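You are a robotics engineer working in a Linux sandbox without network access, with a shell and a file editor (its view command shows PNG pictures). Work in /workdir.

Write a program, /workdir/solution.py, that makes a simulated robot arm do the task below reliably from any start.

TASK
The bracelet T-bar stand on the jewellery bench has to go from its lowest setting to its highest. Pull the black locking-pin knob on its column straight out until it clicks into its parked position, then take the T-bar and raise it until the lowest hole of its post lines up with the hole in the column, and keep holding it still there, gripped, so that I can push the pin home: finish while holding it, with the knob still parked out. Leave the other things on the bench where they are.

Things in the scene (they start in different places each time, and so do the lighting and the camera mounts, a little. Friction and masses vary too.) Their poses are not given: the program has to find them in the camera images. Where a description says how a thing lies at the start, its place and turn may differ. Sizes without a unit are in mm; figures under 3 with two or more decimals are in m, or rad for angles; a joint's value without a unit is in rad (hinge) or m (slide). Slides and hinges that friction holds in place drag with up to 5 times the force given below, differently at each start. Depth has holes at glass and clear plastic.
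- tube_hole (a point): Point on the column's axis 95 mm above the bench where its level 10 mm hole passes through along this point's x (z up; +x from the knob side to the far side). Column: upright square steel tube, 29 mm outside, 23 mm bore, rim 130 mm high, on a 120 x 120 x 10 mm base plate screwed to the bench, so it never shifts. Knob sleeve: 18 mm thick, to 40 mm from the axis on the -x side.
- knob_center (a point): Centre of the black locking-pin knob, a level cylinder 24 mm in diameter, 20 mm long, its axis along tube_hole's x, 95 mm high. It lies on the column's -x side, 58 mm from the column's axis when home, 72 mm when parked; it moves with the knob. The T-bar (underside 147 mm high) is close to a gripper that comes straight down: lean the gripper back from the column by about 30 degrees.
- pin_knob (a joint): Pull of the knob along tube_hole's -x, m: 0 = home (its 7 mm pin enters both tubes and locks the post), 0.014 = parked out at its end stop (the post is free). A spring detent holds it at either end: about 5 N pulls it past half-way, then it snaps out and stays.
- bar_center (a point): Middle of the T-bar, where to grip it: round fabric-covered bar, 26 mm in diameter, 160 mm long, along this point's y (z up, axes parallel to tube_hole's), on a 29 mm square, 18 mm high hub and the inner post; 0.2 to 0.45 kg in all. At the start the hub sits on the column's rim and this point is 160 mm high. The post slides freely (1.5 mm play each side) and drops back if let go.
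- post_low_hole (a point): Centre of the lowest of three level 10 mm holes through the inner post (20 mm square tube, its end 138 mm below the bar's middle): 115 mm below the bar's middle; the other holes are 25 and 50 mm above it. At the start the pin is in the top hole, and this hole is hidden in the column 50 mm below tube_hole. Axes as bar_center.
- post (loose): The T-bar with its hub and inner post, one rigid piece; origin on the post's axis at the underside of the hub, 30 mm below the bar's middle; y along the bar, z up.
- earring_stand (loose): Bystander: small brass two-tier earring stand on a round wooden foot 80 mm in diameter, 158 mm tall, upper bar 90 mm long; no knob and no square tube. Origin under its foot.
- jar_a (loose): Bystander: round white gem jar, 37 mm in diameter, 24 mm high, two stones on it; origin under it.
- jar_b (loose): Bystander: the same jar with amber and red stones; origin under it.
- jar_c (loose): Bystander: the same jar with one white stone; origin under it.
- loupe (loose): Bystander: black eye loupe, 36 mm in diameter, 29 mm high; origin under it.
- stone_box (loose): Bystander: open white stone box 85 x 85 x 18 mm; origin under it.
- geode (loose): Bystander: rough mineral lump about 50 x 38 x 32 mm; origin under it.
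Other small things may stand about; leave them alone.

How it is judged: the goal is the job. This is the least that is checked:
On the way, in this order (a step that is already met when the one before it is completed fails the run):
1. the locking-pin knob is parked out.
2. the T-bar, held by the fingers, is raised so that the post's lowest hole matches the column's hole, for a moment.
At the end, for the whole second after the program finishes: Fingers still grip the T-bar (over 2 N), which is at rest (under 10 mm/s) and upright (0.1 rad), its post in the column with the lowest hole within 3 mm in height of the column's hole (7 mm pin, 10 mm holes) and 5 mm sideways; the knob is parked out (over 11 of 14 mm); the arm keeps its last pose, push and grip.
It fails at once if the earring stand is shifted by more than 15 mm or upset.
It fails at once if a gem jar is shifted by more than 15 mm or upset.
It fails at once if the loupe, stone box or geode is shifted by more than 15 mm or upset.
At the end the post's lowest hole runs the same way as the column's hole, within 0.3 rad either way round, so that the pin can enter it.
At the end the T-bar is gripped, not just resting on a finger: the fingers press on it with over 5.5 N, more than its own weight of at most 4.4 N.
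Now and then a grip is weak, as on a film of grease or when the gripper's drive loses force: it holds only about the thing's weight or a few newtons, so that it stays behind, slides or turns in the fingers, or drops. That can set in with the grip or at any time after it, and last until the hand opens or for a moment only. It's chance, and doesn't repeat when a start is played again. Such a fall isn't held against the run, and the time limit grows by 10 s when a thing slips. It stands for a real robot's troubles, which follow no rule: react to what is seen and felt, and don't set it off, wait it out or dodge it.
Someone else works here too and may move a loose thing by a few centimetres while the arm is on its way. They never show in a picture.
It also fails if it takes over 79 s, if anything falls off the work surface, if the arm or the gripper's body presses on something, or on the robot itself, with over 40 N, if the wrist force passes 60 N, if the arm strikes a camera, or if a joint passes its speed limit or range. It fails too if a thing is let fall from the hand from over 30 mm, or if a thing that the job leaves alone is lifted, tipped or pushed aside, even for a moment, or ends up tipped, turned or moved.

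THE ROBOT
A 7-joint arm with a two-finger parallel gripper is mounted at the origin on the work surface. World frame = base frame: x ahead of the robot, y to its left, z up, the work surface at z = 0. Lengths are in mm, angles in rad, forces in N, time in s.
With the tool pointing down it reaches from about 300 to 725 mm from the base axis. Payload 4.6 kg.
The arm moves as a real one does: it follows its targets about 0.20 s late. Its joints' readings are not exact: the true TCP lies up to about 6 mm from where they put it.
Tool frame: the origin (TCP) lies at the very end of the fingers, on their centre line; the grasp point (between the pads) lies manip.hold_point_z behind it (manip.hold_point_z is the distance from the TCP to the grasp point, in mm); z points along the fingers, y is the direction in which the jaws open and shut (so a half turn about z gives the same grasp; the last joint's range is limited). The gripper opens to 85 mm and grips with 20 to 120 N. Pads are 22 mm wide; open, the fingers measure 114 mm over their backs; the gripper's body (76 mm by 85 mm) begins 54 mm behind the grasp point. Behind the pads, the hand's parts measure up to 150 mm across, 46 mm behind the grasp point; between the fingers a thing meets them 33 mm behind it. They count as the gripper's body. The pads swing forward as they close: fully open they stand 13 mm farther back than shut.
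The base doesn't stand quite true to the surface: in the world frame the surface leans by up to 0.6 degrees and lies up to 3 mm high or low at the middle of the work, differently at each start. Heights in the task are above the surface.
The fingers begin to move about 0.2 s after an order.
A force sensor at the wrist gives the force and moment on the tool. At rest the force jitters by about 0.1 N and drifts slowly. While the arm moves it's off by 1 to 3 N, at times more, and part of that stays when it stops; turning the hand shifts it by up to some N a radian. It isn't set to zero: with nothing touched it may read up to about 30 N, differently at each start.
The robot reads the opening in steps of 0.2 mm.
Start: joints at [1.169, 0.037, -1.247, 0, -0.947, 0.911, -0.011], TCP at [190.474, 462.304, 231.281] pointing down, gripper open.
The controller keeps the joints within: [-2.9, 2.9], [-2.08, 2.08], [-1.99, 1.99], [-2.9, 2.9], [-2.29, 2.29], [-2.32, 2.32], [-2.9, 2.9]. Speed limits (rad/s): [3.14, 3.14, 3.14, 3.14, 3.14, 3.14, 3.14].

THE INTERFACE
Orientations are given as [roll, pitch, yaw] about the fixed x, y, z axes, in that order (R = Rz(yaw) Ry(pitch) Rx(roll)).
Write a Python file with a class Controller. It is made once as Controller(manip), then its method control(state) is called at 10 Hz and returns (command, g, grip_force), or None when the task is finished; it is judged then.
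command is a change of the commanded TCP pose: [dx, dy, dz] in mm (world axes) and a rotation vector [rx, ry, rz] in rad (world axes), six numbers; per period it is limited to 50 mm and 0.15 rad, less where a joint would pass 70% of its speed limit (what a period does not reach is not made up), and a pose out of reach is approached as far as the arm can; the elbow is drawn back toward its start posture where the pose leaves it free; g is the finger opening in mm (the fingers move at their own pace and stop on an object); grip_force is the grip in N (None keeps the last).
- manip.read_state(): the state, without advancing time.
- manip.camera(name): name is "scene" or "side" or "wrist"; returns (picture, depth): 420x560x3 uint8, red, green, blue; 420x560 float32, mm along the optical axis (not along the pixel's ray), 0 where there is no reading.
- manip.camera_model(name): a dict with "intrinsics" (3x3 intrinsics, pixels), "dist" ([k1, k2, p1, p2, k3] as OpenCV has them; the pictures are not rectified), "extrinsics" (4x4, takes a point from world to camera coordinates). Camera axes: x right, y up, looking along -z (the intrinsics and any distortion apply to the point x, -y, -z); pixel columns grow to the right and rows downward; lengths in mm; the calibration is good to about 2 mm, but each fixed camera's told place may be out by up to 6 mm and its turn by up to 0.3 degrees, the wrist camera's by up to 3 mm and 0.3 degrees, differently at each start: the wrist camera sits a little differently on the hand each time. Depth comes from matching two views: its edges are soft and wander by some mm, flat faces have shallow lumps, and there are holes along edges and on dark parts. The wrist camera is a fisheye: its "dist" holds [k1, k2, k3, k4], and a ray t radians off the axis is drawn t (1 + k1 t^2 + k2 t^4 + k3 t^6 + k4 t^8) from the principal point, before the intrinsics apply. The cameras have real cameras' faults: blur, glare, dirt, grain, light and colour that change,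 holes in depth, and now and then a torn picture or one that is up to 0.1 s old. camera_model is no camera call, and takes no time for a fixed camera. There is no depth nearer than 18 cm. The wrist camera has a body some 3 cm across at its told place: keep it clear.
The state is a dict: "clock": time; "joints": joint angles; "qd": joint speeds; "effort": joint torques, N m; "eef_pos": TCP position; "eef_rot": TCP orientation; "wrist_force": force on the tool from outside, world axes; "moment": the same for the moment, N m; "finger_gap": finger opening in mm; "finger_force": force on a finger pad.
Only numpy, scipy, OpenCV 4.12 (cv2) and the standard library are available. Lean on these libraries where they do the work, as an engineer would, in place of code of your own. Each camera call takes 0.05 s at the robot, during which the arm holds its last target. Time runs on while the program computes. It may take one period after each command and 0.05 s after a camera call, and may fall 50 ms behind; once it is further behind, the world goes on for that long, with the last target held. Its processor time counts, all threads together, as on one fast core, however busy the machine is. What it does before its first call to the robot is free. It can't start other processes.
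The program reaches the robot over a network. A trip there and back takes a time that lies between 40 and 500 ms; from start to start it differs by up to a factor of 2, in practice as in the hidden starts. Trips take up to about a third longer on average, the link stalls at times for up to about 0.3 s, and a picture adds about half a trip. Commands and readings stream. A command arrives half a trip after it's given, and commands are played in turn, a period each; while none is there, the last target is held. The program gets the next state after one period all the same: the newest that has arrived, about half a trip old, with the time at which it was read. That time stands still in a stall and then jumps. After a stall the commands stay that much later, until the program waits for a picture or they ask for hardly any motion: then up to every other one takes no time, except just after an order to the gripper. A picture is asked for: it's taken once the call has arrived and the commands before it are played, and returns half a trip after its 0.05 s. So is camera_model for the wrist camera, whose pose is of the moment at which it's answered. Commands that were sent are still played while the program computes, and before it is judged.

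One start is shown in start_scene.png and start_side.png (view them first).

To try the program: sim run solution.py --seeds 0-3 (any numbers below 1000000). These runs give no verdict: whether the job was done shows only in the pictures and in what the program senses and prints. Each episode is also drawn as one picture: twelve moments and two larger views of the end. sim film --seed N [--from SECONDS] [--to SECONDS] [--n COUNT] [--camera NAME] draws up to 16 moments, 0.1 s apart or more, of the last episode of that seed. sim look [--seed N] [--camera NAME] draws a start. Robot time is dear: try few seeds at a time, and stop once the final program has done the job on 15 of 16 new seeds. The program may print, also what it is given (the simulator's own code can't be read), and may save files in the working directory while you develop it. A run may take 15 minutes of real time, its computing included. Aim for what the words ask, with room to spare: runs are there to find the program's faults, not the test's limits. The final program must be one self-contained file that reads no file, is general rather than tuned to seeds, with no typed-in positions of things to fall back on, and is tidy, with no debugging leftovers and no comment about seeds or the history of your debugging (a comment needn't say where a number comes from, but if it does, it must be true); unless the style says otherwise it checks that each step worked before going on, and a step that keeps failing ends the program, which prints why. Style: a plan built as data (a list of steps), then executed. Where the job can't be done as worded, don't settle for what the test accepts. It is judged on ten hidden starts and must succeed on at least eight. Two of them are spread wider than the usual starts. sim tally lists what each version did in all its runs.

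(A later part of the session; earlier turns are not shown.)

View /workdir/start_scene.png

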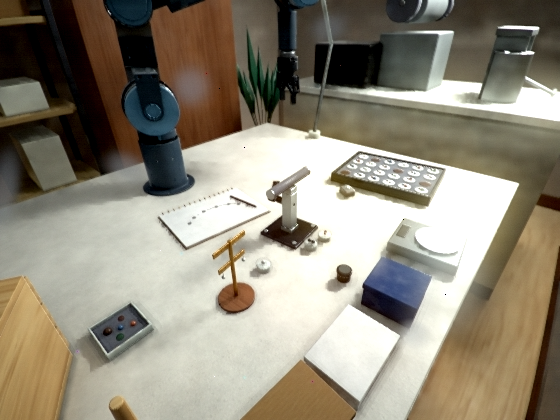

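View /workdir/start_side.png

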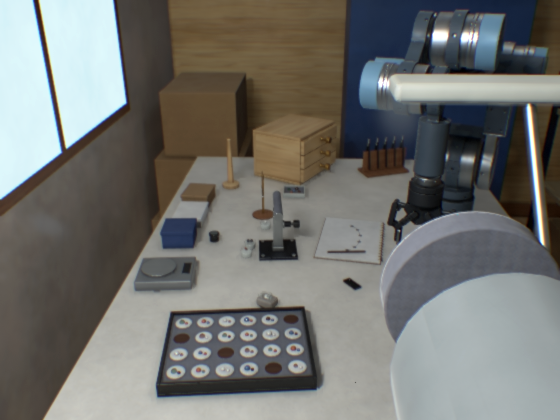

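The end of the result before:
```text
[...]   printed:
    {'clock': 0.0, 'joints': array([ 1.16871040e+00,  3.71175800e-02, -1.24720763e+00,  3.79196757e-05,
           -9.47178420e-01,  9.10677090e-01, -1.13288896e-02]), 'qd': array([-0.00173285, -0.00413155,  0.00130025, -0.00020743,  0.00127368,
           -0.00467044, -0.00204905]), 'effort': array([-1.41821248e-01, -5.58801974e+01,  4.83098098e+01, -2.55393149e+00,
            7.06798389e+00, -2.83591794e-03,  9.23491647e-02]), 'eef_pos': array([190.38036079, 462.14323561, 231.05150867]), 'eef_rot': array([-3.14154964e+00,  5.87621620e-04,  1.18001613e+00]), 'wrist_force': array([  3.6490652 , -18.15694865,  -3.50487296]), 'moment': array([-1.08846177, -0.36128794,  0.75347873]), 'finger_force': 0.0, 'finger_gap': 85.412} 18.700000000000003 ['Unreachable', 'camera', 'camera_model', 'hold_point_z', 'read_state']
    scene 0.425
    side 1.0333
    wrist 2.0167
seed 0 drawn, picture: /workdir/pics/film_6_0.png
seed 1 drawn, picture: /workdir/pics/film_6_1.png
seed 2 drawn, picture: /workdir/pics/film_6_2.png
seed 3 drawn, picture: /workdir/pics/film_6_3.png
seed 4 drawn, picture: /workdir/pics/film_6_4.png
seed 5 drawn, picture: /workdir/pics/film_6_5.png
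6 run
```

```bash
cd /workdir; ls data; cat > lib.py <<'E'
import numpy as np, cv2, pickle
from scipy.spatial.transform import Rotation as Rot
np.set_printoptions(precision=3,suppress=True,linewidth=150)
def cloud(depth,cm):
    K=cm['intrinsics'];D=np.asarray(cm['dist'],float)
    v,u=np.mgrid[:420,:560]; p=np.stack([u,v],-1).reshape(-1,1,2).astype(float)
    n=(cv2.fisheye.undistortPoints(p,K,D) if len(D)==4 else cv2.undistortPoints(p,K,D)).reshape(420,560,2)
    c=np.dstack([n[...,0]*depth,-n[...,1]*depth,-depth])
    T=np.linalg.inv(cm['extrinsics'])
    return c@T[:3,:3].T+T[:3,3]
E
cat > v1.py <<'E'
from lib import *
import glob
rows=[]
for f in sorted(glob.glob('data/s*.pkl'))[:3]:
    d=pickle.load(open(f,'rb')); row=[]
    for c in ('scene','side','wrist'):
        (im,dp),cm=d[c]; P=cloud(dp,cm)
        print(f,c,np.linalg.inv(cm['extrinsics'])[:3,3])
        h=cv2.applyColorMap(np.clip((P[...,2]+20)/220*255,0,255).astype(np.uint8),cv2.COLORMAP_TURBO);h[dp==0]=0
        row.append(h)
    st=d['state'];T=np.eye(4);T[:3,:3]=Rot.from_euler('xyz',st['eef_rot']).as_matrix();T[:3,3]=st['eef_pos']
    print(np.linalg.inv(T)@np.linalg.inv(d['wrist'][1]['extrinsics']))
    rows.append(np.hstack(row))
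cv2.imwrite('v.png',np.vstack(rows))
E
python3 v1.py
```

View /workdir/v.png

View /workdir/pics/film_6_4.png

```text
s0.pkl
s1.pkl
s2.pkl
s3.pkl
s4.pkl
s5.pkl
data/s0.pkl scene [ 966.805 -460.643  522.512]
data/s0.pkl side [ 403.93  1568.984  834.119]
data/s0.pkl wrist [222.266 531.393 374.044]
[[   0.001    0.955    0.298   76.092]
 [   1.      -0.001    0.       3.099]
 [   0.       0.298   -0.955 -143.049]
 [   0.       0.       0.       1.   ]]
data/s1.pkl scene [ 960.338 -471.001  493.304]
data/s1.pkl side [ 439.241 1562.323  846.987]
data/s1.pkl wrist [222.261 531.393 374.043]
[[   0.001    0.955    0.298   76.097]
 [   1.      -0.001    0.       3.093]
 [   0.       0.298   -0.955 -143.054]
 [   0.       0.       0.       1.   ]]
data/s2.pkl scene [ 971.844 -447.302  517.68 ]
data/s2.pkl side [ 426.966 1559.728  878.745]
data/s2.pkl wrist [222.272 531.407 373.939]
[[   0.001    0.955    0.298   76.115]
 [   1.      -0.001    0.       3.111]
 [   0.       0.298   -0.955 -142.976]
 [   0.       0.       0.       1.   ]]
```

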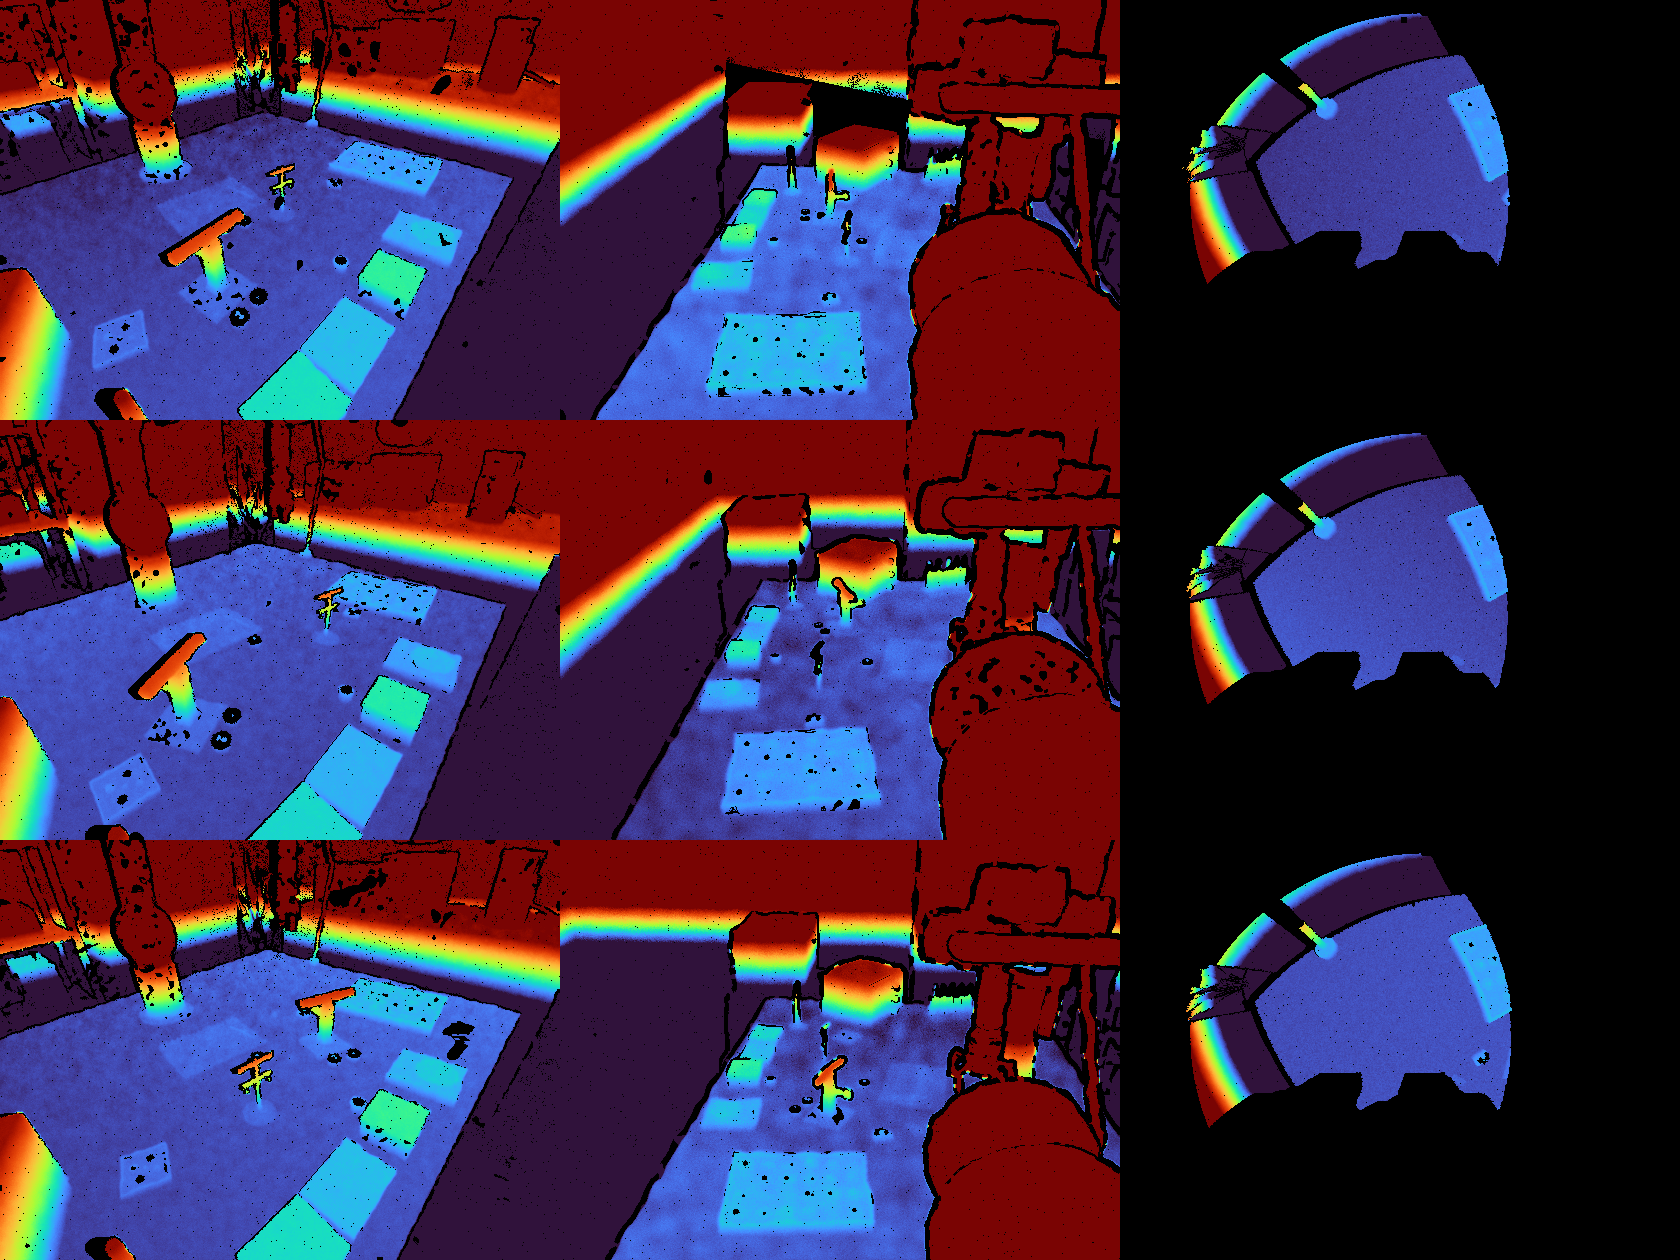

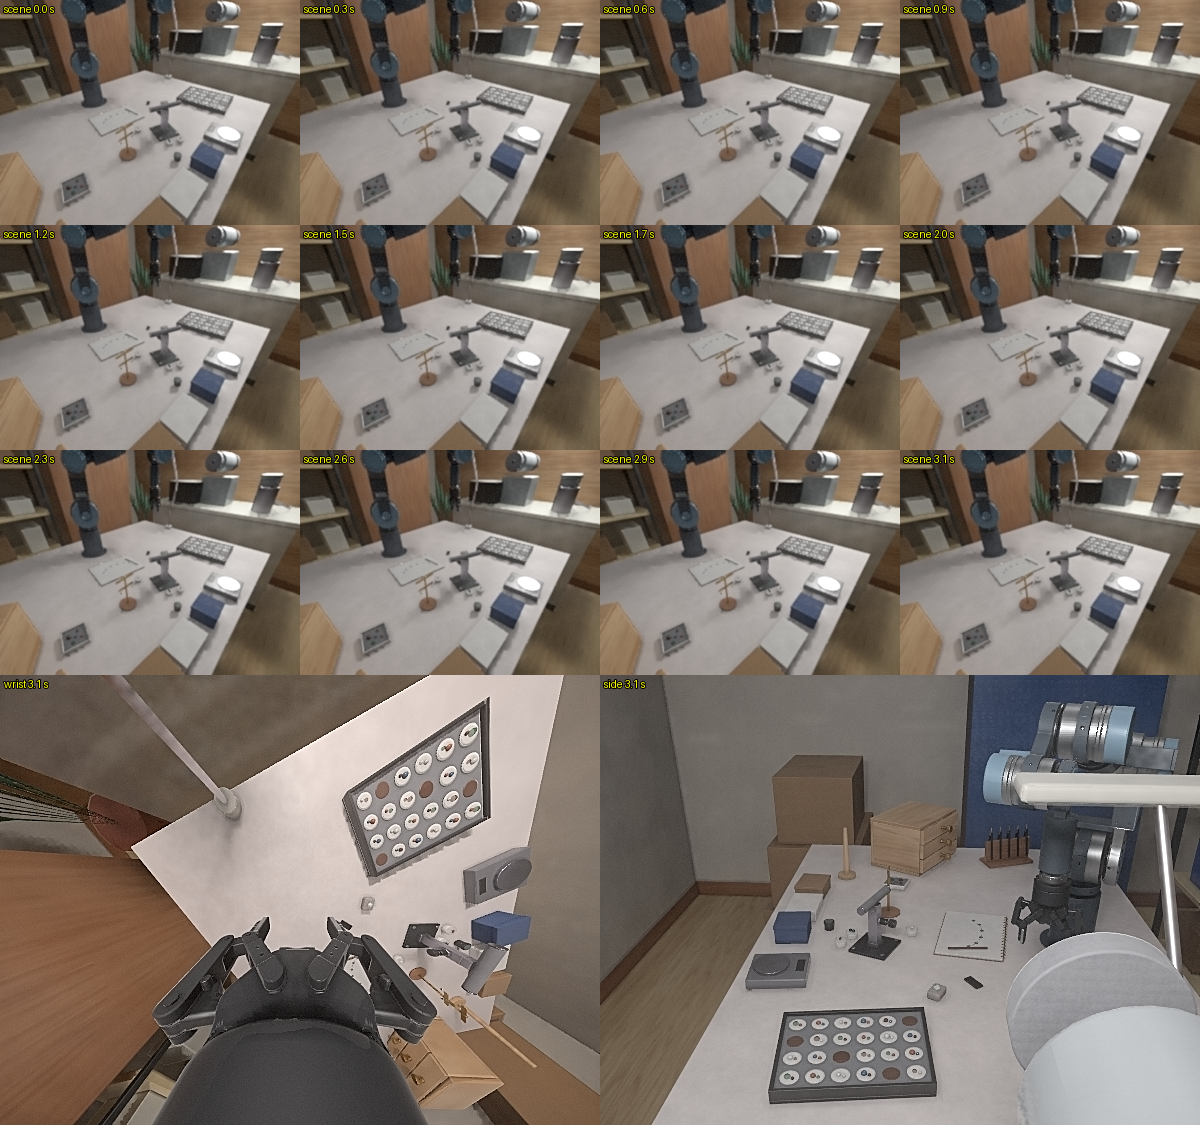

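```bash
cd /workdir; cat > v2.py <<'E'
from lib import *
import glob
rows=[]
for f in sorted(glob.glob('data/s*.pkl')):
    d=pickle.load(open(f,'rb')); im=np.zeros((600,400,3),np.uint8)
    for k,c in enumerate(('scene','side')):
        (_,dp),cm=d[c]; P=cloud(dp,cm)[dp>0]
        P=P[(P[:,0]>100)&(P[:,0]<899)&(abs(P[:,1])<599)&(P[:,2]>60)&(P[:,2]<260)]
        P=P[np.argsort(P[:,2])]
        col=cv2.applyColorMap(np.clip((P[:,2]-60)/140*255,0,255).astype(np.uint8)[:,None],cv2.COLORMAP_TURBO)[:,0]
        im[((600-P[:,1])/2).astype(int),((P[:,0]-100)/2).astype(int)]=col
    im[:,-1]=255
    rows.append(im)
cv2.imwrite('v.png',cv2.resize(np.vstack([np.hstack(rows[:3]),np.hstack(rows[3:6])]),None,fx=1.3,fy=1.3))
E
python3 v2.py
```

View /workdir/v.png

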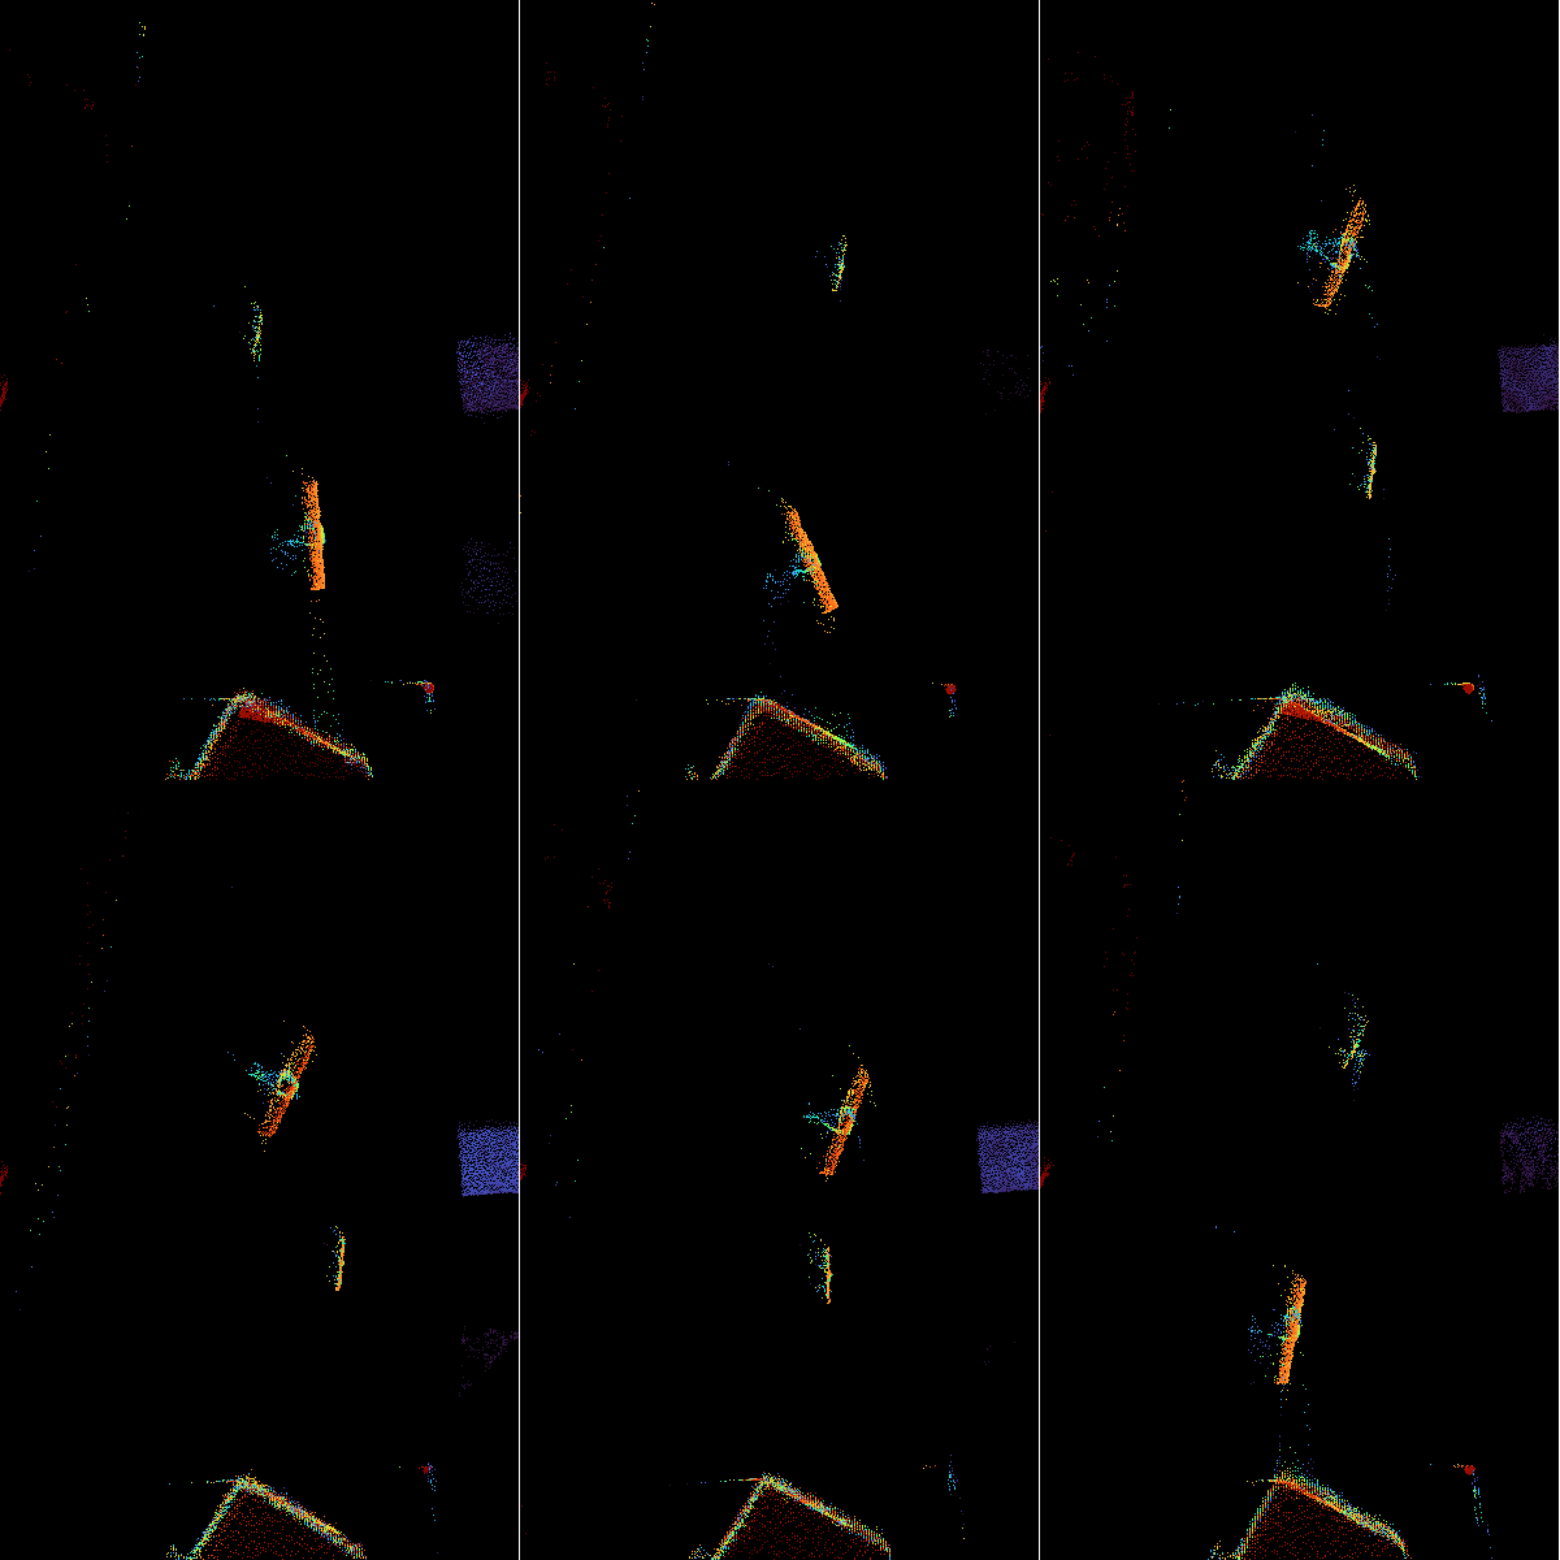

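```bash
cd /workdir; cat > base.py <<'E'
import numpy as np, cv2, pickle, os, time
from scipy.spatial.transform import Rotation as Rot
from scipy.optimize import least_squares
np.set_printoptions(precision=2,suppress=True,linewidth=170)
def cloud(depth,cm):
    K=cm['intrinsics'];D=np.asarray(cm['dist'],float)
    v,u=np.nonzero(depth>0); p=np.stack([u,v],-1).reshape(-1,1,2).astype(float); d=depth[v,u]
    n=(cv2.fisheye.undistortPoints(p,K,D) if len(D)==4 else cv2.undistortPoints(p,K,D)).reshape(-1,2)
    c=np.c_[n[:,0]*d,-n[:,1]*d,-d]
    T=np.linalg.inv(cm['extrinsics'])
    return c@T[:3,:3].T+T[:3,3]
def coarse(P):
    r=np.hypot(P[:,0],P[:,1]); P=P[(r>250)&(r<850)&(P[:,0]>0)]
    B=P[(P[:,2]>148)&(P[:,2]<185)]
    ij=((B[:,:2]+[0,850])/5).astype(int); g=np.zeros((171,341),np.uint8); g[ij[:,0],ij[:,1]]=1
    n,lab=cv2.connectedComponents(g); l=lab[ij[:,0],ij[:,1]]; best=None
    for k in range(1,n):
        Q=B[l==k][:,:2]
        if len(Q)<40: continue
        c=Q.mean(0); a=np.linalg.svd(Q-c,full_matrices=False)[2]
        lo,hi=np.percentile((Q-c)@a.T,[1,99],axis=0); sz=hi-lo; c=c+(lo+hi)/2@a
        e=abs(sz[0]-158)+2*abs(sz[1]-24)
        if best is None or e<best[0]: best=(e,c,a[1]*np.sign(a[1]@c),sz)
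    return best
def pose(st): return np.array(st['eef_pos']),Rot.from_euler('xyz',st['eef_rot'])
class Base:
    def __init__(s,m):
        s.m=m; s.gen=s.run(); s.g=85; s.f=20; s.rec={}; s.log=[]
    def control(s,st):
        s.st=st; s.log.append((st,s.g,getattr(s,'p',None)))
        c=next(s.gen,None)
        if c is None:
            s.rec['log']=s.log
            pickle.dump(s.rec,open(f'data/{s.tag}{len([f for f in os.listdir("data") if f.startswith(s.tag)])}.pkl','wb')); return None
        return c,s.g,s.f
    def wait(s,n):
        for _ in range(n): yield np.zeros(6)
    def move(s,p,R,v=250,w=0.8,settle=9):
        dp=p-s.p; dr=(R*s.R.inv()).as_rotvec()
        n=max(3,int(np.ceil(15*max(np.linalg.norm(dp)/v,np.linalg.norm(dr)/w))))
        t=np.linspace(0,1,n+1); f=np.diff(3*t*t-2*t**3)
        for a in f:
            s.p=s.p+a*dp
            yield np.r_[a*dp,a*dr]
        s.p,s.R=p,R
        yield from s.wait(settle)
        if settle:
            q,Q=pose(s.st); print(f"t={s.st['clock']:.1f} err",q-p,(Q*R.inv()).as_rotvec()*1000,'q',s.st['joints'],'F',s.st['wrist_force'])
    def snap(s,key,cams=('wrist',)):
        for c in cams:
            s.rec[key,c]=(s.m.camera(c),s.m.camera_model(c),s.m.read_state())
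E
cat > e1_.py <<'E'
class Controller(Base):
    tag='a'
    def run(s):
        s.p,s.R=pose(s.st)
        s.snap('start',('scene','side'))
        P=np.vstack([cloud(s.rec['start',c][0][1],s.rec['start',c][1]) for c in ('scene','side')])
        e,c,x,sz=coarse(P); yaw=np.arctan2(x[1],x[0]); print(e,c,yaw,sz); s.rec['coarse']=(c,yaw)
        S=Rot.from_euler('z',yaw); o=np.r_[c,0]
        down=Rot.from_euler('x',np.pi)
        Rk=S*Rot.from_euler('y',-np.radians(30))*down
        z=Rk.apply([0,0,1]); k=o+S.apply([-58,0,95])
        yield from s.move(s.p+[0,0,60],s.R,settle=0)
        yield from s.move(k-z*130,Rk,v=350)
        s.snap('k130')
        yield from s.move(k-z*90,Rk)
        s.snap('k90')
        yield from s.move(k-z*40,Rk)
        s.snap('k40')
        yield from s.move(k-z*130,Rk,settle=0)
        Rb=S*Rot.from_euler('z',np.pi/2)*down
        yield from s.move(o+[0,0,260],Rb,w=1.2)
        s.snap('b260')
        yield from s.move(o+[0,0,230],Rb)
        s.snap('b230')
        yield from s.move(o+[0,0,195],Rb)
        s.snap('b195',('wrist','scene','side'))
E
cat base.py e1_.py > e1.py; sim run e1.py --seeds 0-2
```

```text
seed 0: ran (23.58 s, 0.07 s of it while the program computed)
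  peaks (forces smoothed over 0.04 s; joint_speed as a share of its limit): {'wrist_N': 0.92, 'joint_speed': 0.53}
  printed:
    18.415601245728894 [541.4  130.35] -0.4211516848427192 [165.94  29.24]
    t=5.7 err [0.   0.23 0.26] [-0.23 -0.34  0.27] q [ 0.92 -0.41 -1.81 -0.51 -1.07  0.53  1.29] F [  9.22  13.32 -24.55]
    t=8.0 err [0.02 0.19 0.61] [-0.27 -0.68 -0.14] q [ 0.86 -0.38 -1.87 -0.5  -1.04  0.47  1.28] F [  9.   13.5 -24.9]
    t=10.3 err [-0.01  0.26  0.68] [-0.21 -0.68 -0.02] q [ 0.8  -0.32 -1.92 -0.5  -0.99  0.39  1.27] F [  9.19  13.22 -24.99]
    t=15.0 err [-0.13  0.32  0.28] [ 0.72 -0.42 -0.4 ] q [ 0.23  0.23 -1.    0.   -0.87  1.04 -0.92] F [  7.89  15.36 -25.81]
    t=17.3 err [0.12 0.11 0.53] [ 0.4  -0.41  0.03] q [ 0.23  0.22 -1.07  0.   -0.86  0.99 -0.92] F [  7.85  15.48 -25.86]
    t=19.6 err [0.13 0.13 0.6 ] [ 0.44 -0.43  0.03] q [ 0.23  0.21 -1.15  0.   -0.86  0.92 -0.92] F [  8.11  15.82 -25.64]
seed 1: ran (20.44 s, 0.07 s of it while the program computed)
  peaks (forces smoothed over 0.04 s; joint_speed as a share of its limit): {'wrist_N': 0.97, 'joint_speed': 0.57}
  printed:
    6.044447905756996 [ 546.12 -263.27] 0.40064375909233635 [163.72  23.84]
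    t=5.6 err [0.08 0.1  0.33] [ 0.11 -0.53 -0.  ] q [-1.1  -0.1  -1.55  0.52 -0.93  0.71 -1.46] F [  1.02 -14.55  -7.09]
    t=7.5 err [ 0.15 -0.04  0.42] [-0.15 -0.89 -0.24] q [-1.06 -0.07 -1.6   0.52 -0.91  0.64 -1.45] F [  0.96 -14.74  -6.74]
    t=9.4 err [-0.    0.03  0.38] [-0.06 -0.55 -0.12] q [-1.   -0.03 -1.66  0.52 -0.87  0.57 -1.45] F [  0.85 -14.88  -6.93]
    t=13.7 err [0.35 0.01 0.52] [ 0.49 -0.43 -0.25] q [-0.46  0.4  -0.83  0.   -0.77  1.15 -2.43] F [  2.81 -13.68  -6.45]
    t=15.6 err [-0.02  0.2   0.34] [0.66 0.4  0.01] q [-0.46  0.38 -0.91  0.   -0.77  1.09 -2.43] F [  2.87 -13.76  -6.57]
    t=17.5 err [0.23 0.1  0.44] [ 0.42 -0.18 -0.02] q [-0.46  0.37 -0.99  0.   -0.77  1.02 -2.43] F [  2.89 -13.52  -6.62]
seed 2: ran (19.62 s, 0.08 s of it while the program computed)
  peaks (forces smoothed over 0.04 s; joint_speed as a share of its limit): {'wrist_N': 0.88, 'joint_speed': 0.52}
  printed:
    30.079556923827326 [567.39 207.14] -0.3516340285118147 [171.59  32.25]
    t=5.2 err [0.28 0.5  0.28] [ 0.35 -1.09  0.46] q [ 0.96 -0.24 -1.69 -0.51 -0.98  0.57  1.29] F [ -1.34  -6.01 -22.19]
    t=7.0 err [0.13 0.25 0.41] [-0.15 -0.83 -0.02] q [ 0.91 -0.21 -1.74 -0.5  -0.94  0.51  1.28] F [ -1.13  -5.8  -22.14]
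    t=8.9 err [0.02 0.34 0.32] [ 0.03 -0.54 -0.  ] q [ 0.85 -0.15 -1.78 -0.5  -0.89  0.45  1.28] F [ -1.32  -6.01 -22.18]
    t=13.2 err [0.14 0.19 0.44] [ 0.67 -0.6  -0.11] q [ 0.34  0.39 -0.84  0.   -0.77  1.15 -0.88] F [ -0.85  -5.69 -22.21]
    t=15.0 err [0.11 0.21 0.36] [ 0.72 -0.33  0.06] q [ 0.34  0.37 -0.92  0.   -0.77  1.08 -0.88] F [ -0.69  -5.76 -21.94]
    t=16.8 err [0.3  0.29 0.46] [ 0.93 -0.81 -0.01] q [ 0.34  0.36 -1.    0.   -0.77  1.01 -0.88] F [ -0.34  -5.83 -22.07]
seed 0 drawn, picture: /workdir/pics/film_9_0.png
seed 1 drawn, picture: /workdir/pics/film_9_1.png
seed 2 drawn, picture: /workdir/pics/film_9_2.png
3 run
```

```bash
cd /workdir; cat > v3.py <<'E'
from lib import *
import glob
rows=[]
for f in sorted(glob.glob('data/a*.pkl'))[:2]:
    d=pickle.load(open(f,'rb')); row=[];row2=[]
    for k in ('k130','k90','k40','b260','b195'):
        (im,dp),cm,st=d[k,'wrist']; P=cloud(dp,cm)
        h=cv2.applyColorMap(np.clip((P[...,2]+20)/220*255,0,255).astype(np.uint8),cv2.COLORMAP_TURBO);h[dp==0]=0
        z=lambda a:cv2.resize(a[110:290,190:370],None,fx=2.2,fy=2.2,interpolation=cv2.INTER_CUBIC)
        row.append(z(im[...,::-1]));row2.append(z(h))
    rows+=[np.hstack(row),np.hstack(row2)]
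cv2.imwrite('v.png',np.vstack(rows))
E
python3 v3.py
```

View /workdir/v.png

View /workdir/pics/film_9_0.png

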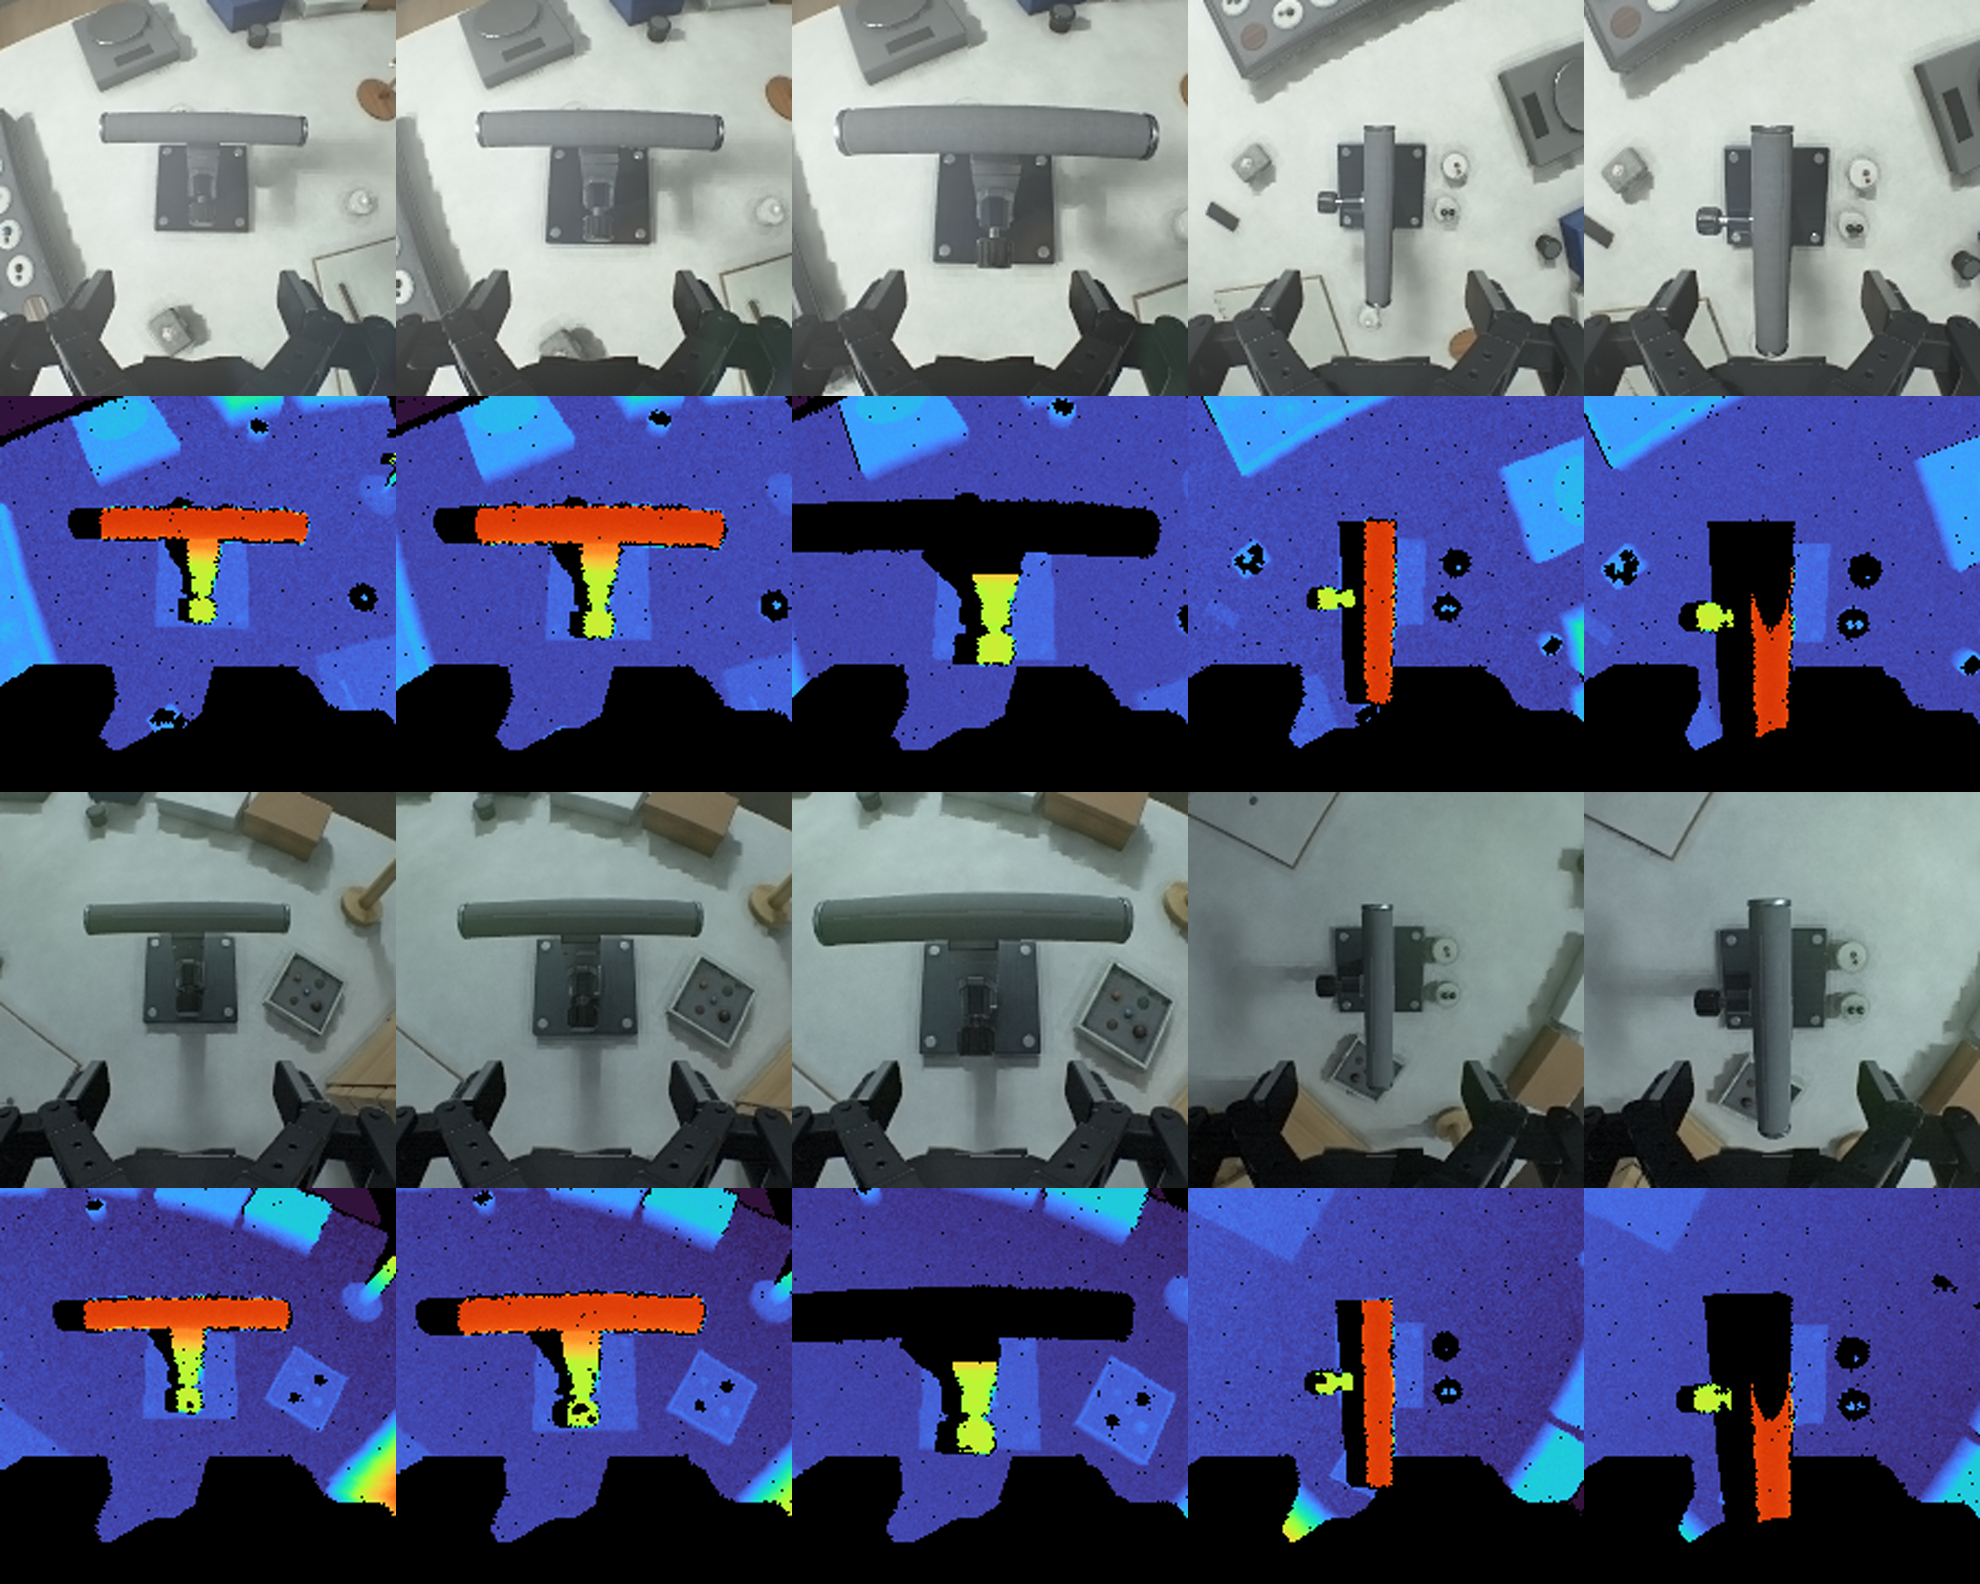

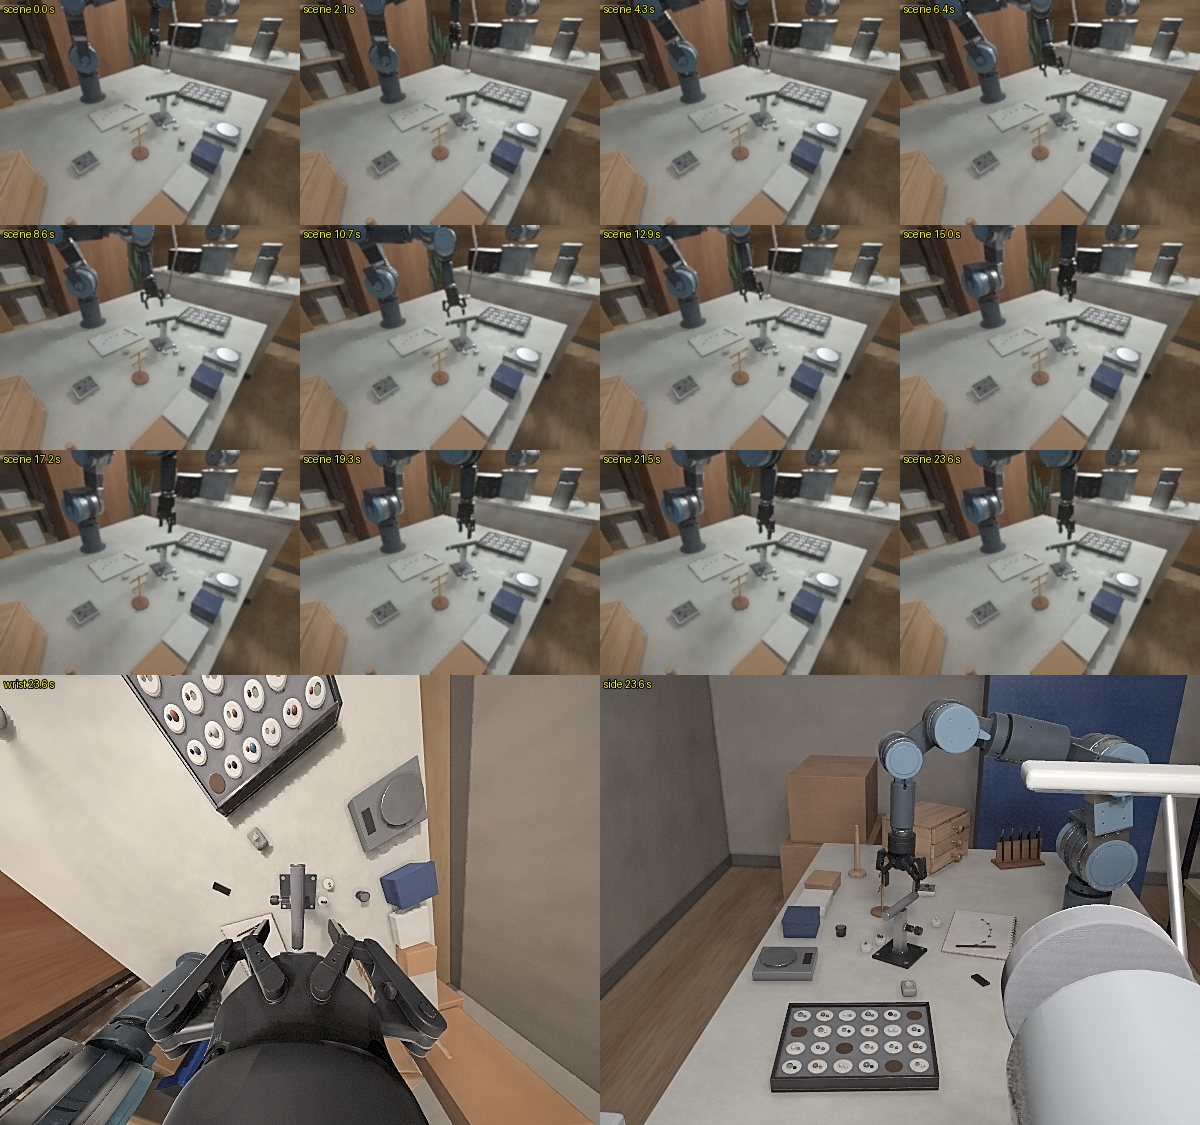

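```bash
cd /workdir; cat > fit.py <<'E'
def _solid(*d):
    d=np.stack(d); return np.linalg.norm(np.maximum(d,0),axis=0)+np.minimum(d.max(0),0)
def sdf(q,pull=0,lift=0):
    x,y,z=q.T; r=np.hypot(y,z-95)
    return np.stack([_solid(np.hypot(x,z-160-lift)-13,abs(y)-80),_solid(abs(x)-14.5,abs(y)-14.5,abs(z-74)-74),
      _solid(r-9,abs(x+27)-13),_solid(r-12,abs(x+58+pull)-10)]).min(0)
def local(P,v): return Rot.from_euler('z',-v[3]).apply(P-v[:3])
def fit(P,v0,pull=0):
    v=np.array(v0,float)
    P=P[(np.linalg.norm(P[:,:2]-v[:2],axis=1)<120)&(P[:,2]>50)&(P[:,2]<200)]
    for gate,sc in ((20,3),(5,1)):
        Q=P[abs(sdf(local(P,v),pull))<gate]
        v=least_squares(lambda v:sdf(local(Q,v),pull),v,loss='cauchy',f_scale=sc,x_scale=[1,1,1,.02],max_nfev=15).x
    q=local(P,v); r=sdf(q,pull)
    return v,q,r
E
cat > v4.py <<'E'
exec(open('base.py').read()); exec(open('fit.py').read())
import glob
for f in sorted(glob.glob('data/a*.pkl')):
    d=pickle.load(open(f,'rb')); c,yaw=d['coarse']; print(f,c,yaw)
    for k in (('start','scene'),('start','side'),('k130','wrist'),('k90','wrist'),('b260','wrist'),('b230','wrist')):
        (im,dp),cm,st=d[k]; t=time.time();P=cloud(dp,cm); v,q,r=fit(P,[*c,0,yaw]); t=time.time()-t
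        b=q[(q[:,2]>150)&(abs(r)<4)]; kn=q[(abs(q[:,2]-100)<12)&(abs(q[:,1])<15)&(q[:,0]<-44)]
        print(k,v[:3],round(np.degrees(v[3]),2),'n',(abs(r)<2).sum(),len(r),'mad %.2f'%np.median(abs(r)),'ends',np.percentile(b[:,1],[1,99]),'knob',len(kn),np.percentile(kn,[3,50,97],axis=0).T.ravel() if len(kn) else '', '%.3f'%t)
E
python3 v4.py
```

```text
data/a0.pkl [567.39 207.14] -0.3516340285118147
('start', 'scene') [561.19 205.03   0.76] -22.36 n 615 913 mad 1.33 ends [-82.34  77.32] knob 33 [-61.26 -50.96 -44.7  -11.95  -6.14   5.73  91.76 102.31 108.03] 0.049
('start', 'side') [574.78 212.6   -3.23] -19.12 n 313 682 mad 2.25 ends [-81.5   79.77] knob 37 [-67.09 -60.75 -47.8  -12.79   4.29  12.71  89.93 101.24 107.62] 0.046
('k130', 'wrist') [558.6  204.07  -3.38] -21.17 n 1579 1666 mad 0.53 ends [-80.36  80.33] knob 115 [-68.2  -59.97 -47.3  -12.14   0.51  11.12  91.   105.11 108.21] 0.019
('k90', 'wrist') [558.59 204.43  -3.67] -21.3 n 2237 2336 mad 0.48 ends [-80.42  81.24] knob 151 [-67.84 -58.59 -45.85 -10.54   0.44   9.9   94.54 105.38 108.22] 0.018
('b260', 'wrist') [560.24 203.39  -3.79] -21.05 n 1132 1178 mad 0.51 ends [-79.91  81.8 ] knob 81 [-66.63 -56.05 -45.33 -12.08   0.97   9.7   93.62 104.94 108.39] 0.016
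('b230', 'wrist') [560.53 203.3   -3.32] -20.97 n 1371 1424 mad 0.50 ends [-79.7   81.77] knob 102 [-66.1  -55.34 -45.48 -11.28   2.45  10.33  89.73 105.21 108.7 ] 0.018
data/a1.pkl [ 546.12 -263.27] 0.40064375909233635
('start', 'scene') [ 542.81 -261.98   -3.5 ] 23.62 n 1725 2032 mad 0.78 ends [-83.79  77.03] knob 0  0.043
('start', 'side') [ 537.21 -271.42   -9.17] 20.24 n 142 371 mad 2.90 ends [-75.35  82.36] knob 18 [-68.8  -55.16 -47.75 -11.1   -1.42   7.82  93.13 101.3  110.15] 0.041
('k130', 'wrist') [ 539.44 -256.4    -5.9 ] 23.51 n 1504 1634 mad 0.65 ends [-81.    80.53] knob 104 [-69.4  -59.64 -46.62 -10.52  -0.17  10.58  92.71 104.85 108.03] 0.018
('k90', 'wrist') [ 539.37 -256.28   -6.  ] 23.67 n 2127 2258 mad 0.56 ends [-81.62  80.24] knob 117 [-68.38 -60.63 -45.64 -12.23   0.22  11.55  92.63 104.06 108.22] 0.020
('b260', 'wrist') [ 540.03 -262.4    -4.87] 23.28 n 1125 1176 mad 0.56 ends [-80.49  82.43] knob 70 [-68.99 -54.96 -45.08 -11.94   0.24  10.73  92.21 104.5  108.53] 0.018
('b230', 'wrist') [ 540.16 -261.75   -4.67] 23.17 n 1398 1452 mad 0.51 ends [-81.85  81.08] knob 75 [-68.3  -58.23 -44.78  -6.66   2.12   9.8   95.71 105.63 108.23] 0.019
data/a2.pkl [541.4  130.35] -0.4211516848427192
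('start', 'scene') [540.64 130.79  10.65] -24.69 n 729 988 mad 1.12 ends [-83.16  77.72] knob 22 [-62.19 -49.27 -45.7   -9.5   -6.9    0.15  90.78 101.38 106.81] 0.036
('start', 'side') [540.65 129.85  -8.83] -28.31 n 226 519 mad 2.33 ends [-72.57  82.36] knob 17 [-59.68 -52.89 -46.82  -9.54   5.02   8.22  94.73 104.62 107.63] 0.040
('k130', 'wrist') [538.76 132.44  -0.27] -24.59 n 1639 1719 mad 0.52 ends [-80.61  80.58] knob 115 [-68.52 -60.37 -47.29  -9.63   0.69  11.3   93.32 104.43 108.01] 0.018
('k90', 'wrist') [538.43 132.47  -0.36] -24.56 n 2268 2363 mad 0.46 ends [-80.15  80.19] knob 144 [-67.85 -59.65 -46.02 -10.59   0.05  10.4   97.63 105.25 108.41] 0.019
('b260', 'wrist') [539.42 130.85  -0.52] -24.66 n 1169 1223 mad 0.53 ends [-80.76  81.82] knob 81 [-67.77 -57.46 -47.83  -9.1    1.54  10.43  95.77 106.25 109.04] 0.015
('b230', 'wrist') [539.67 130.95  -0.22] -24.6 n 1453 1508 mad 0.50 ends [-80.48  80.56] knob 115 [-67.61 -56.89 -45.66  -9.29   2.44  10.99  96.9  105.56 108.78] 0.014
```

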